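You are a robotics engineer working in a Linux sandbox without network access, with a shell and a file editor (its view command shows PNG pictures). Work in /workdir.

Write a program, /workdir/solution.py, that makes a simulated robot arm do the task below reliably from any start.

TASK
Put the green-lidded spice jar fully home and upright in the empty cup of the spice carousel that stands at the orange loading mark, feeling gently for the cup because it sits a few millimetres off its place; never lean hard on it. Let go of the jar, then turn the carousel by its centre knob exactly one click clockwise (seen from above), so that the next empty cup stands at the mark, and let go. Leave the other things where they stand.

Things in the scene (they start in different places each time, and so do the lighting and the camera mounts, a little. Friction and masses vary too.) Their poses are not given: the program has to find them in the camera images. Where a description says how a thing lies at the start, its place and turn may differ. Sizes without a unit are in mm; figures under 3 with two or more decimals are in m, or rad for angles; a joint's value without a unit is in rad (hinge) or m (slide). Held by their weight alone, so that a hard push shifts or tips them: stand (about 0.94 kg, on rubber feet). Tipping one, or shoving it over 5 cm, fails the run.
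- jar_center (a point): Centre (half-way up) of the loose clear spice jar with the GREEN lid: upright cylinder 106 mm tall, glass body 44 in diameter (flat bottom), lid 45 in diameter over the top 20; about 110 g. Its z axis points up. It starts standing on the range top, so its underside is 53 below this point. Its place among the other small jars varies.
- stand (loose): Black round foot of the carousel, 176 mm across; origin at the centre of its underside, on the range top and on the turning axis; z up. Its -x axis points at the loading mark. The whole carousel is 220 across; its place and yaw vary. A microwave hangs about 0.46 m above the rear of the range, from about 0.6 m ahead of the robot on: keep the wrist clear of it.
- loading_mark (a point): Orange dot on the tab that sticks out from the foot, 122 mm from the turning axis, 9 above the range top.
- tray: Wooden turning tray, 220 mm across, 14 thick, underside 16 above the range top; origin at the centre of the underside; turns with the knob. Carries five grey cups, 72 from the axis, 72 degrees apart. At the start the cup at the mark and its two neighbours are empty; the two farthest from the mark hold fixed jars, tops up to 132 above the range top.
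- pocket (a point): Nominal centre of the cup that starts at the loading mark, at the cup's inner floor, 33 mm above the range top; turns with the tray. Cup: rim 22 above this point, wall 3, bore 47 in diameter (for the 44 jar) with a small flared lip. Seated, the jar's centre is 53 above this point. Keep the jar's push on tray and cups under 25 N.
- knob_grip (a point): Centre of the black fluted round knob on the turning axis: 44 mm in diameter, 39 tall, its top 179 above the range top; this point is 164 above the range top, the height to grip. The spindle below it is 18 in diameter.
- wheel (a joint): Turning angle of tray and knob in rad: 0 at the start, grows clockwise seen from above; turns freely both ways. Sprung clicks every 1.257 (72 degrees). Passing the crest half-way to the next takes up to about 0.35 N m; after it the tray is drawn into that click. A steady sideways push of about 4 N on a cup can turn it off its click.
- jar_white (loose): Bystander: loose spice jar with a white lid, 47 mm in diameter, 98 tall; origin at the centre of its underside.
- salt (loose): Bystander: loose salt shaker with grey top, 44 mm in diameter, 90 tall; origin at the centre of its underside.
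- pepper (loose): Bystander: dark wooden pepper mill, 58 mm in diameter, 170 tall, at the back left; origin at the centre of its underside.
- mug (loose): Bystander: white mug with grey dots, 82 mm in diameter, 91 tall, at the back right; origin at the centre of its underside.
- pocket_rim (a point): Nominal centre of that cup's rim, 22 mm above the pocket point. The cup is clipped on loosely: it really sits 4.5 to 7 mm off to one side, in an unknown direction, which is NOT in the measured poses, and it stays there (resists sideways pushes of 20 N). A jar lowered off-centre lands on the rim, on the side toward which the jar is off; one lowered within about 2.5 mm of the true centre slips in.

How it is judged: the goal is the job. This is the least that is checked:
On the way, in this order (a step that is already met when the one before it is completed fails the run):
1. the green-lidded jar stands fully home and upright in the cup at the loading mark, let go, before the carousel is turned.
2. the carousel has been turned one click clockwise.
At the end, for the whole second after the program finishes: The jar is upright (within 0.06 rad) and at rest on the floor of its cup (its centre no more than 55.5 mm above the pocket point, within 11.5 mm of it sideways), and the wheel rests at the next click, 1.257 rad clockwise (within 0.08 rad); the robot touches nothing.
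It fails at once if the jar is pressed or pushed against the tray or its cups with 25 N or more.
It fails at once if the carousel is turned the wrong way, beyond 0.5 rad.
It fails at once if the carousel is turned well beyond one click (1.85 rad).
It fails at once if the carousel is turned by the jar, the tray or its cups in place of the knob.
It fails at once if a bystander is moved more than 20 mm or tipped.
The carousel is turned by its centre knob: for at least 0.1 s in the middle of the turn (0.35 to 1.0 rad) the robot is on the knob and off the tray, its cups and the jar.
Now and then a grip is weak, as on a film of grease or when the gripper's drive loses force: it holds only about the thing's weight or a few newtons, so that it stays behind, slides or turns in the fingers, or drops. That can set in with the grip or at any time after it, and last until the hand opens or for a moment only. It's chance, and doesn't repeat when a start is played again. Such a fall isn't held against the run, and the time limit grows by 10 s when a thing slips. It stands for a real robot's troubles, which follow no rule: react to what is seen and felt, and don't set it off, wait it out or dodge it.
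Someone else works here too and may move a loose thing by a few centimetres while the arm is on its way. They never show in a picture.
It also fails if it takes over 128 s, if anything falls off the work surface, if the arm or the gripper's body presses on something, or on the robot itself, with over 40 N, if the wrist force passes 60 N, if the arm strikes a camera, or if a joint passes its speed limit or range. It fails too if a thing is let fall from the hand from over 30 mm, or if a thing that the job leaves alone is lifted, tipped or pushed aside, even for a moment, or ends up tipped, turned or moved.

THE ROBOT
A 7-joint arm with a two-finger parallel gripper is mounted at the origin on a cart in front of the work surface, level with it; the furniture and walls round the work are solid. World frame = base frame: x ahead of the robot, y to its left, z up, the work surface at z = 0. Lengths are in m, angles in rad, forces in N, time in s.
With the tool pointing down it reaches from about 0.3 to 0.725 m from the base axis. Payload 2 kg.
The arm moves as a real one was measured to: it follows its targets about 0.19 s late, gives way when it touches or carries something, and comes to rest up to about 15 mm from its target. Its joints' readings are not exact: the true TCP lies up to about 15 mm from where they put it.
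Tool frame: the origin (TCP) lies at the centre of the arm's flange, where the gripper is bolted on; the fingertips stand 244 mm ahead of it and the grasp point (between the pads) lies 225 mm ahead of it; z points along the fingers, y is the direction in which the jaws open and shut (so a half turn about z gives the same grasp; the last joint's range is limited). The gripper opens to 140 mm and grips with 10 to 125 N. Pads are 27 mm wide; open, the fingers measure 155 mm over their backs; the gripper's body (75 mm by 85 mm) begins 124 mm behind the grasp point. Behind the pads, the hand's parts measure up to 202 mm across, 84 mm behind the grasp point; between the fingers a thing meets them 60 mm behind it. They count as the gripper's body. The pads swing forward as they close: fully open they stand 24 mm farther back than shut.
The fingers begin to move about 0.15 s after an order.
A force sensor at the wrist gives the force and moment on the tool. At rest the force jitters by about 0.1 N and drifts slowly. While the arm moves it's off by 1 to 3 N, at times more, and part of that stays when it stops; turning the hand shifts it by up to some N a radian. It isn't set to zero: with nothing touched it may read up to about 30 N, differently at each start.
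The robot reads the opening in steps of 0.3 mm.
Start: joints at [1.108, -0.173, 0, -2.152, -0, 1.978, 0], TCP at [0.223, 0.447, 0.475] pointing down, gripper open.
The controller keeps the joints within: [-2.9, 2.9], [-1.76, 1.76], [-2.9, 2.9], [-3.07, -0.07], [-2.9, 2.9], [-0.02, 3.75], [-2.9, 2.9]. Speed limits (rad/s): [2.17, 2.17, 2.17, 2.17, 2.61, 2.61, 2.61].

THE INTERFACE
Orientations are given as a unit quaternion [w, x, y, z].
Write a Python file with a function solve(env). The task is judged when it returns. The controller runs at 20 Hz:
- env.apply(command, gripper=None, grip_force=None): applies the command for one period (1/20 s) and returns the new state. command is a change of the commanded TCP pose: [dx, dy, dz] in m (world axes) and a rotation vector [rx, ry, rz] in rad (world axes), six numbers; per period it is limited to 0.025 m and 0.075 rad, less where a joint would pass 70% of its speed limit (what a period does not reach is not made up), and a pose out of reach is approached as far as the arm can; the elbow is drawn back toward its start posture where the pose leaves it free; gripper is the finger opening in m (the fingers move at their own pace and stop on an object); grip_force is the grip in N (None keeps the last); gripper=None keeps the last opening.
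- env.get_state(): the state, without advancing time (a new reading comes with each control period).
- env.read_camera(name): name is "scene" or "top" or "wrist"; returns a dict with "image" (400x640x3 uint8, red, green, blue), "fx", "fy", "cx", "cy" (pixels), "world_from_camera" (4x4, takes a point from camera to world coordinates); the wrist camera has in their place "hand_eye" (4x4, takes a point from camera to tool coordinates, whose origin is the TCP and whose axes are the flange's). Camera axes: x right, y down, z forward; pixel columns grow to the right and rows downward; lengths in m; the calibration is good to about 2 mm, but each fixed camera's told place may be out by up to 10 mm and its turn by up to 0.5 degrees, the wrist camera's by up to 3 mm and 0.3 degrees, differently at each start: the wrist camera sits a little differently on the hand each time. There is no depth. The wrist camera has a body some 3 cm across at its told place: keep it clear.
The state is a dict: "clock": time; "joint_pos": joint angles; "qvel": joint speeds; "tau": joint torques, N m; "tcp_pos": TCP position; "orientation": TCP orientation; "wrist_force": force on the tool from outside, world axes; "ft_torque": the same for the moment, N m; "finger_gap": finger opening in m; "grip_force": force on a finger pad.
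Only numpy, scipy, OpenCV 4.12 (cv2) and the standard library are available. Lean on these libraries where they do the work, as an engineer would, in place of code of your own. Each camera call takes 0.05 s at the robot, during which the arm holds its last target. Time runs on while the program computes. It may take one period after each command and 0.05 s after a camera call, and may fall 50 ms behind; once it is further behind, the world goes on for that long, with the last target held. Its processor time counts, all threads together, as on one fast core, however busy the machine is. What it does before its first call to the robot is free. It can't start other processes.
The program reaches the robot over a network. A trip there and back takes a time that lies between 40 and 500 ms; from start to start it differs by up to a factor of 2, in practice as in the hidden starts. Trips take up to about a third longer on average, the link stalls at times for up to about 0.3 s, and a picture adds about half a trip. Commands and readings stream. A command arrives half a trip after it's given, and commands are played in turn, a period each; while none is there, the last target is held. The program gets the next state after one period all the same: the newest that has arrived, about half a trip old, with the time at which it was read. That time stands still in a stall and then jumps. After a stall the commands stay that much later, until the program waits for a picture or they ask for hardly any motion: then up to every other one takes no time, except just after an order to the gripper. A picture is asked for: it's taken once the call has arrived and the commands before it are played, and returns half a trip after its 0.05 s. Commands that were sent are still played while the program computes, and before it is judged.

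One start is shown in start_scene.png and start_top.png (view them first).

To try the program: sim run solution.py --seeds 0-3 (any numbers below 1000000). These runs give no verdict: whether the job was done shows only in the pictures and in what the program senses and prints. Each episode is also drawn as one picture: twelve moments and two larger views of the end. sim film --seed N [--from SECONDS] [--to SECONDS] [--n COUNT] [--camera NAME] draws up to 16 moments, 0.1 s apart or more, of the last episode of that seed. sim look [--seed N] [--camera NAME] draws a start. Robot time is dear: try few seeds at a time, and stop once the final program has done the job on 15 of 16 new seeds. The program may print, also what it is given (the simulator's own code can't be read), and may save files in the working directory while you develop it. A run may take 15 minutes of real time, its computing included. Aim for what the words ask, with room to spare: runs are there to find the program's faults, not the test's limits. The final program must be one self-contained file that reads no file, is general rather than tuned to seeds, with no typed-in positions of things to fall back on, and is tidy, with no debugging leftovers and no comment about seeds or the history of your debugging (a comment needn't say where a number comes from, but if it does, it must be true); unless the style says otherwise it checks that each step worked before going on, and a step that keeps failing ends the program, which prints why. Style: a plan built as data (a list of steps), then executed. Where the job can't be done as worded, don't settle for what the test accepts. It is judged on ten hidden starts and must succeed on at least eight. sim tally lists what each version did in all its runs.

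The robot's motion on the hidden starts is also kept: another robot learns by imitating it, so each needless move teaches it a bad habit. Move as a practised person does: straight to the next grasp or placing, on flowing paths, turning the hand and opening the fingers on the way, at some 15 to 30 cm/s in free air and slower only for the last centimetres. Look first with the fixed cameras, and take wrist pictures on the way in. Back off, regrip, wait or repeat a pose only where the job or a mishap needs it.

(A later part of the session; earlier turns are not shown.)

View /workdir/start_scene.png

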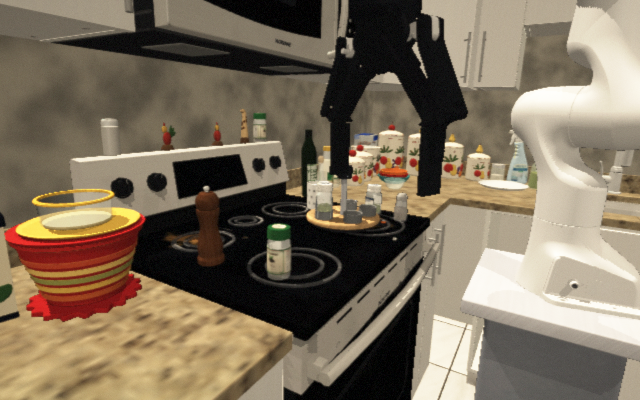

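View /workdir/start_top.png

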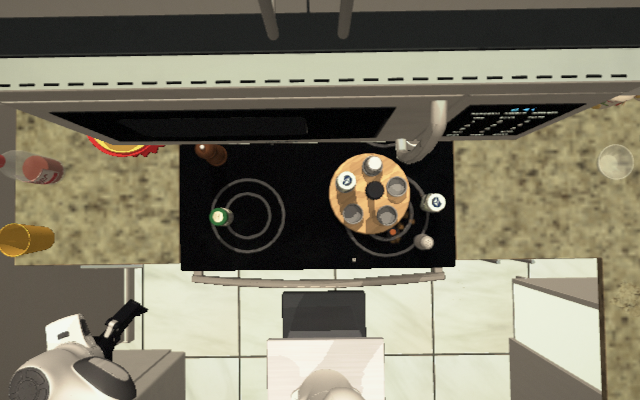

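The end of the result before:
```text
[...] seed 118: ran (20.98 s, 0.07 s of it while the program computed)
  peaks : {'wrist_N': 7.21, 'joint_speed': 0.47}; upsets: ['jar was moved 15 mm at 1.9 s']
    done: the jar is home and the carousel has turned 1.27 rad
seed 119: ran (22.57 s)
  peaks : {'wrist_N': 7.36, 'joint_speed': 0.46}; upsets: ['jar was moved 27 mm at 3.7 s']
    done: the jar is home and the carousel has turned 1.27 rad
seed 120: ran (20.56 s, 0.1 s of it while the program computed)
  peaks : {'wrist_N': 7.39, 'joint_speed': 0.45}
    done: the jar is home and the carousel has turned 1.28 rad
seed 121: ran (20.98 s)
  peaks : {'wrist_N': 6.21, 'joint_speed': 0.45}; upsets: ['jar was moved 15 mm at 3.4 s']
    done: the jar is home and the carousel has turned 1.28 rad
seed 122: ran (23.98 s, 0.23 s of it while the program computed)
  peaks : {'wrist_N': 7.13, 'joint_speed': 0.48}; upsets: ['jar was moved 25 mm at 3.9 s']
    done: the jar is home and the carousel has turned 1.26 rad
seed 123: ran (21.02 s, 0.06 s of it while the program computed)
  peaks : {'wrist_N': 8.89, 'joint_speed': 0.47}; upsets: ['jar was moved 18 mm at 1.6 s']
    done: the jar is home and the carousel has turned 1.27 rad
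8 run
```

```bash
cd /workdir && sim film --seed 116 --from 5.4 --to 11.4 --n 16 --camera scene; sim film --seed 117 --from 4.3 --to 10.3 --n 16 --camera scene
```

```text
picture: /workdir/pics/part_1_116.png
picture: /workdir/pics/part_2_117.png
```

View /workdir/pics/part_1_116.png

View /workdir/pics/part_2_117.png

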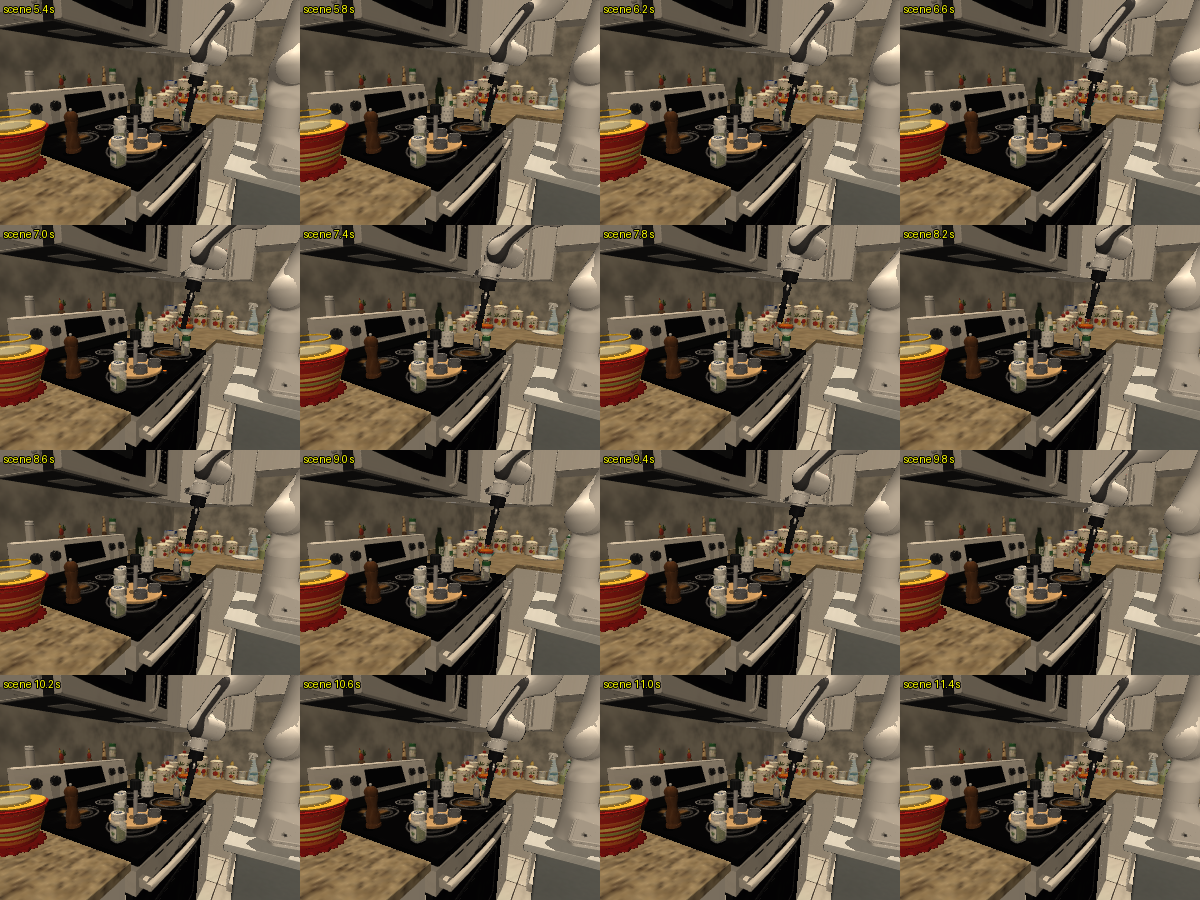

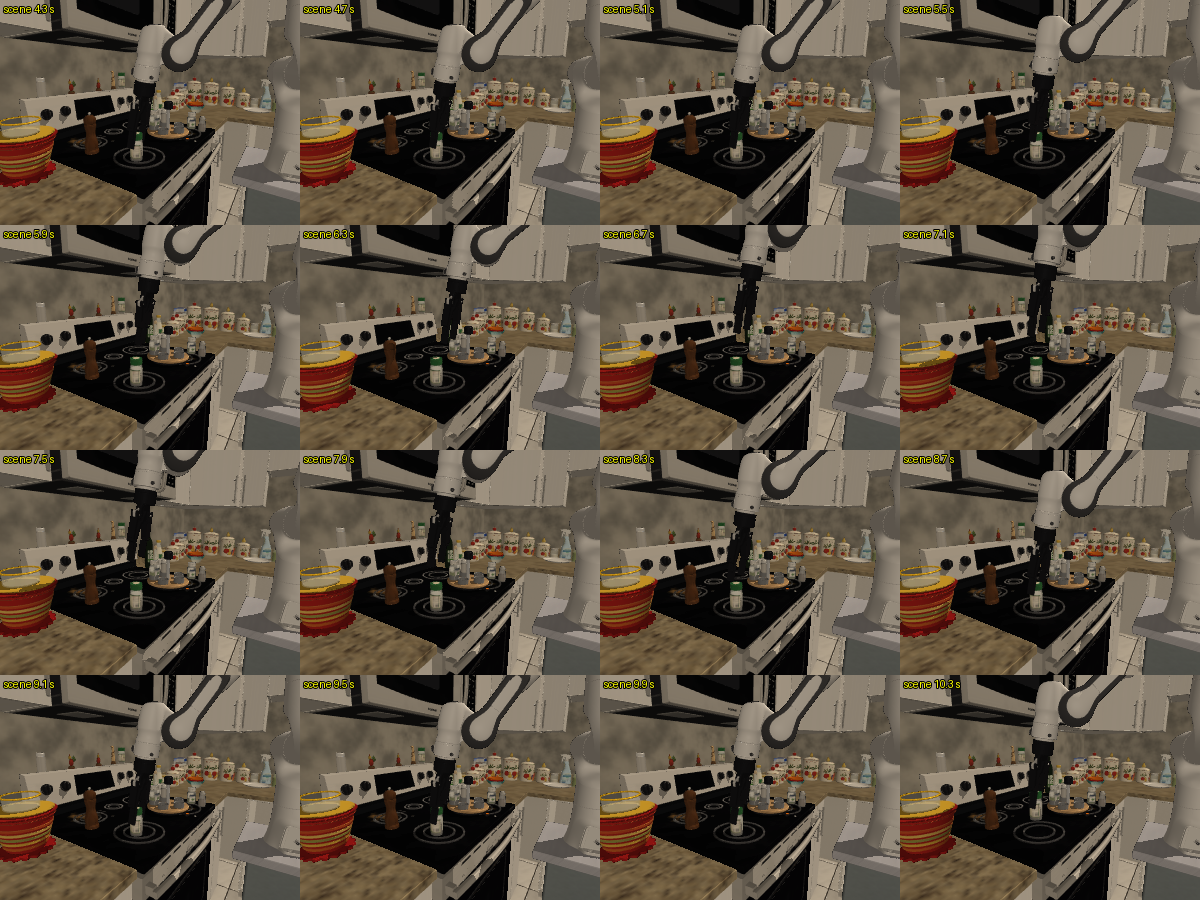

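```bash
cd /workdir && sim run solution.py --seeds 124-131 > fin4.txt 2>&1; grep -v "printed\|drawn" fin4.txt | sed 's/(forces smoothed[^)]*)//'; python - <<'E'
import cv2,glob,numpy as np
for name,seeds in (('e1',range(116,124)),('e2',range(124,132))):
    ims=[]
    for s in seeds:
        im=cv2.imread(sorted(glob.glob(f'pics/film_*_{s}.png'))[-1])[675:]
        im=cv2.resize(im,None,fx=.8,fy=.8,interpolation=cv2.INTER_AREA);cv2.putText(im,str(s),(400,30),0,1,(0,255,255),2);ims.append(im)
    cv2.imwrite(f'pics/{name}.png',np.vstack([np.hstack(ims[i:i+2]) for i in range(0,8,2)]))
E
sim tally
```

View /workdir/pics/e1.png

View /workdir/pics/e2.png

```text
seed 124: ran (21.52 s)
  peaks : {'wrist_N': 8.04, 'joint_speed': 0.45}
    done: the jar is home and the carousel has turned 1.30 rad
seed 125: ran (20.32 s, 0.16 s of it while the program computed)
  peaks : {'wrist_N': 7.09, 'joint_speed': 0.49}; upsets: ['jar was moved 32 mm at 1.7 s']
    done: the jar is home and the carousel has turned 1.27 rad
seed 126: ran (25.22 s, 0.12 s of it while the program computed)
  peaks : {'wrist_N': 6.64, 'joint_speed': 0.43}; upsets: ['jar was moved 18 mm at 3.1 s']
    6.8 s, carry the jar: the jar slipped out of the fingers
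    done: the jar is home and the carousel has turned 1.26 rad
seed 127: ran (22.68 s, 0.08 s of it while the program computed)
  peaks : {'wrist_N': 6.35, 'joint_speed': 0.45}
    done: the jar is home and the carousel has turned 1.27 rad
seed 128: ran (18.63 s, 0.05 s of it while the program computed)
  peaks : {'wrist_N': 5.77, 'joint_speed': 0.43}
    done: the jar is home and the carousel has turned 1.27 rad
seed 129: ran (22.74 s, 0.05 s of it while the program computed)
  peaks : {'wrist_N': 8.42, 'joint_speed': 0.45}
    done: the jar is home and the carousel has turned 1.27 rad
seed 130: ran (23.29 s, 0.1 s of it while the program computed)
  peaks : {'wrist_N': 7.65, 'joint_speed': 0.45}; upsets: ['jar was moved 34 mm at 3.0 s']
    done: the jar is home and the carousel has turned 1.27 rad
seed 131: ran (22.76 s, 0.05 s of it while the program computed)
  peaks : {'wrist_N': 6.55, 'joint_speed': 0.46}
    done: the jar is home and the carousel has turned 1.28 rad
8 run
versions 1-4: 16 runs
version 5, dev.py: 4 runs, on seeds 0-3; peak wrist force 84 N, highest fall 0 mm, largest shift of a thing to be left alone 0 mm
version 6, dev.py: 4 runs, on seeds 1,4-6; peak wrist force 10 N, highest fall 0 mm, largest shift of a thing to be left alone 0 mm
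version 7, dev.py: 8 runs, on seeds 1,4,7-12; peak wrist force 16 N, highest fall 0 mm, largest shift of a thing to be left alone 0 mm
version 8, devB.py: 1 runs, on seeds 14; peak wrist force 8 N, highest fall 0 mm, largest shift of a thing to be left alone 0 mm
version 9, devA.py: 1 runs, on seeds 13; peak wrist force 7 N, highest fall 0 mm, largest shift of a thing to be left alone 0 mm
version 10, devD.py: 1 runs, on seeds 16; peak wrist force 8 N, highest fall 0 mm, largest shift of a thing to be left alone 0 mm
version 11, devC.py: 1 runs, on seeds 15; peak wrist force 6 N, highest fall 0 mm, largest shift of a thing to be left alone 0 mm
version 12, dev.py: 4 runs, on seeds 14,24,26,35; peak wrist force 8 N, highest fall 0 mm, largest shift of a thing to be left alone 0 mm
version 13, devC.py: 2 runs, on seeds 14,21; peak wrist force 9 N, highest fall 0 mm, largest shift of a thing to be left alone 0 mm
version 14, solution.py: 16 runs, on seeds 100-115; peak wrist force 9 N, highest fall 0 mm, largest shift of a thing to be left alone 0 mm
version 15, dev.py: 1 runs, on seeds 115; peak wrist force 8 N, highest fall 0 mm, largest shift of a thing to be left alone 0 mm
version 16, solution.py as it stands: 16 runs, on seeds 116-131; peak wrist force 9 N, highest fall 0 mm, largest shift of a thing to be left alone 0 mm
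```

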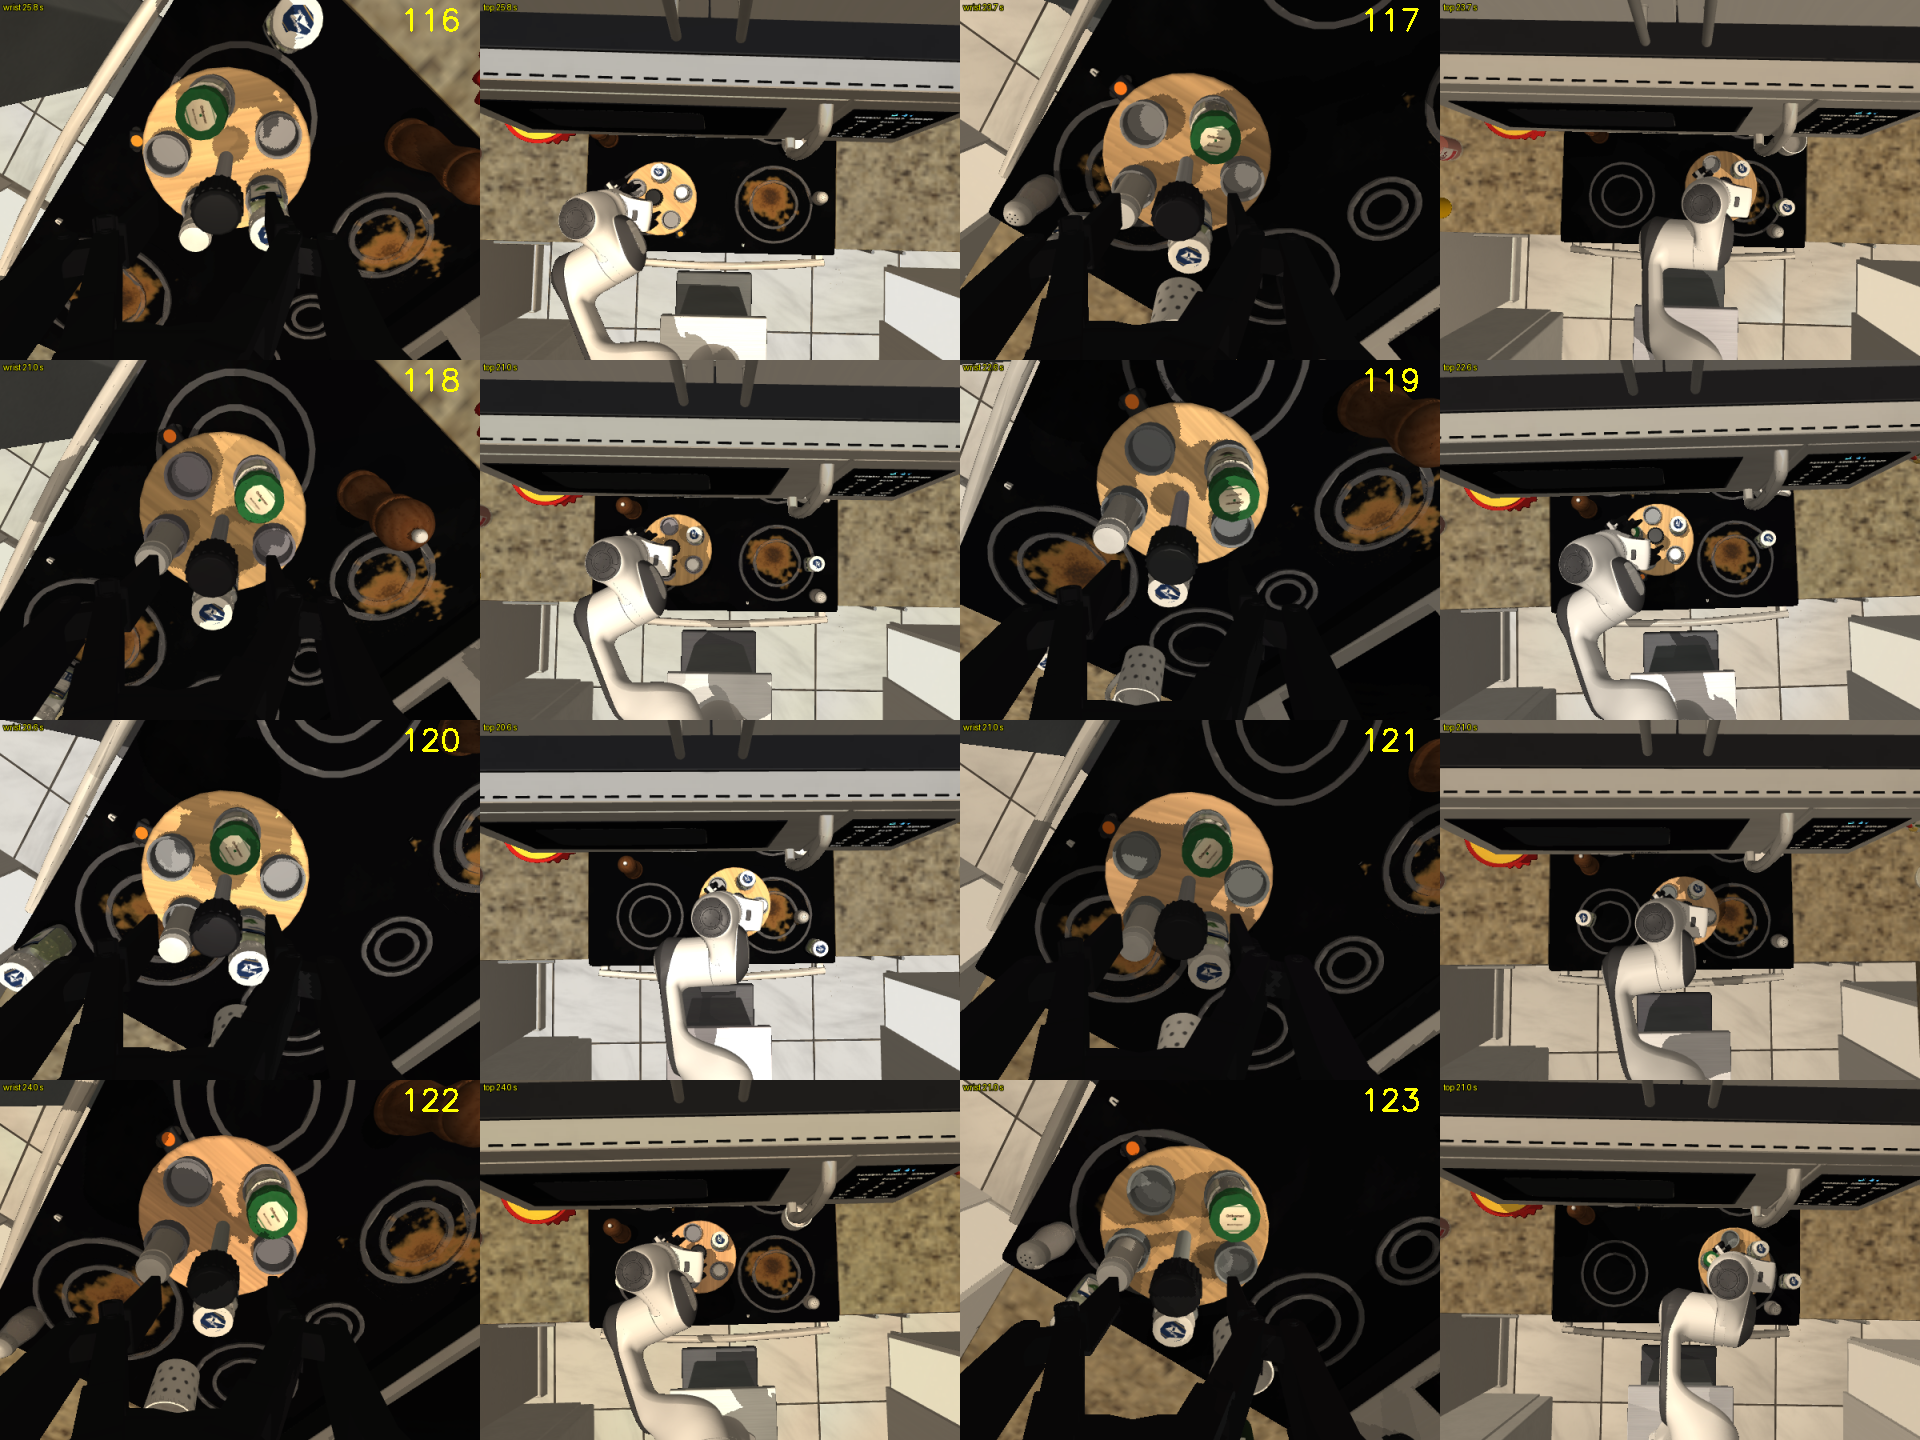

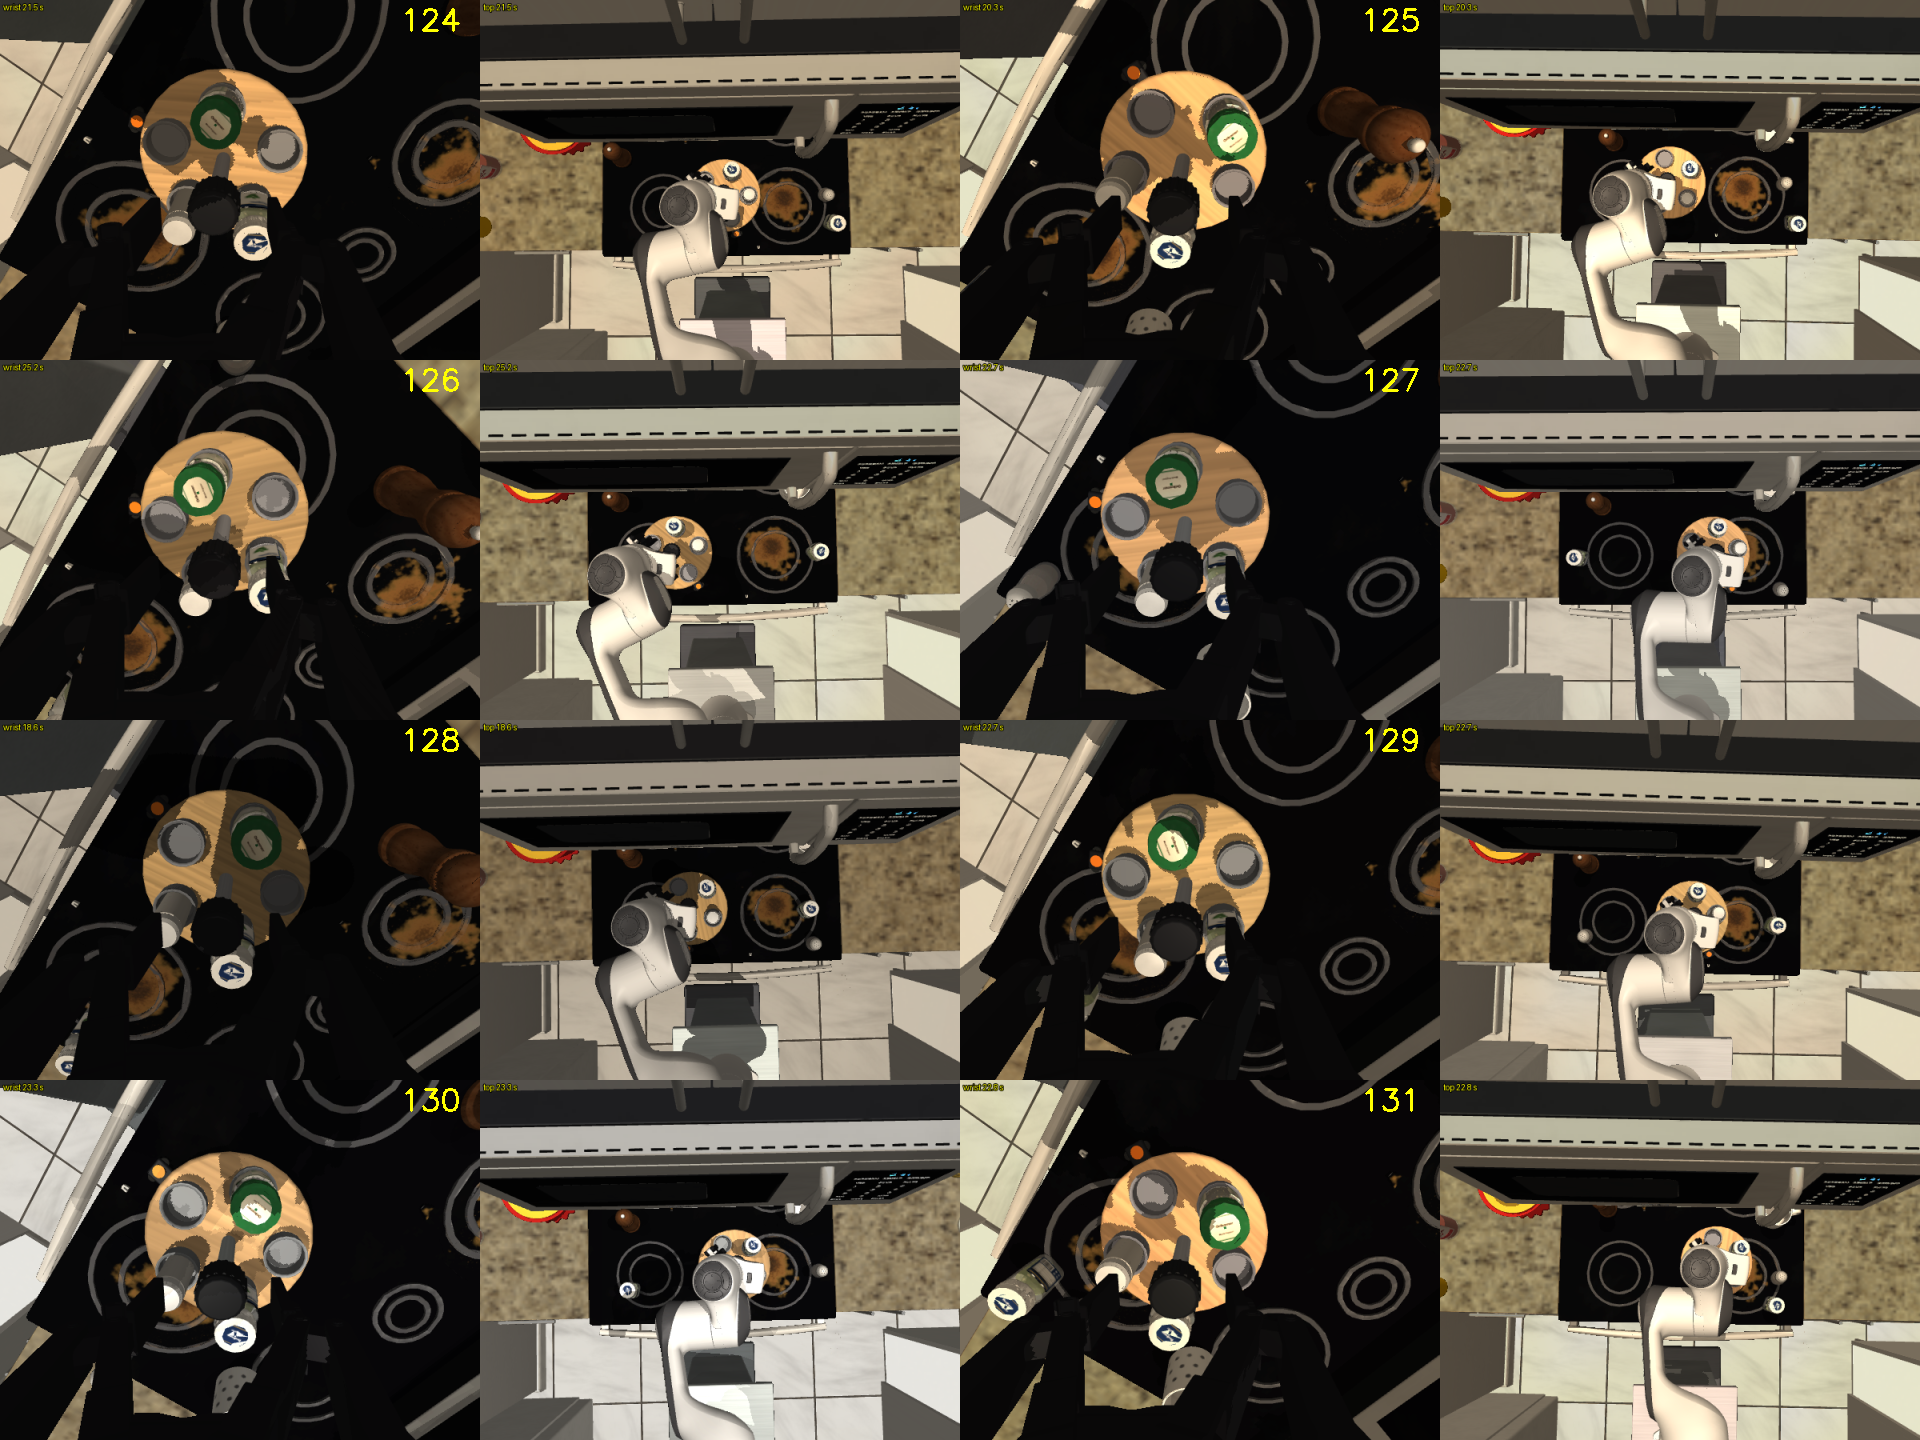

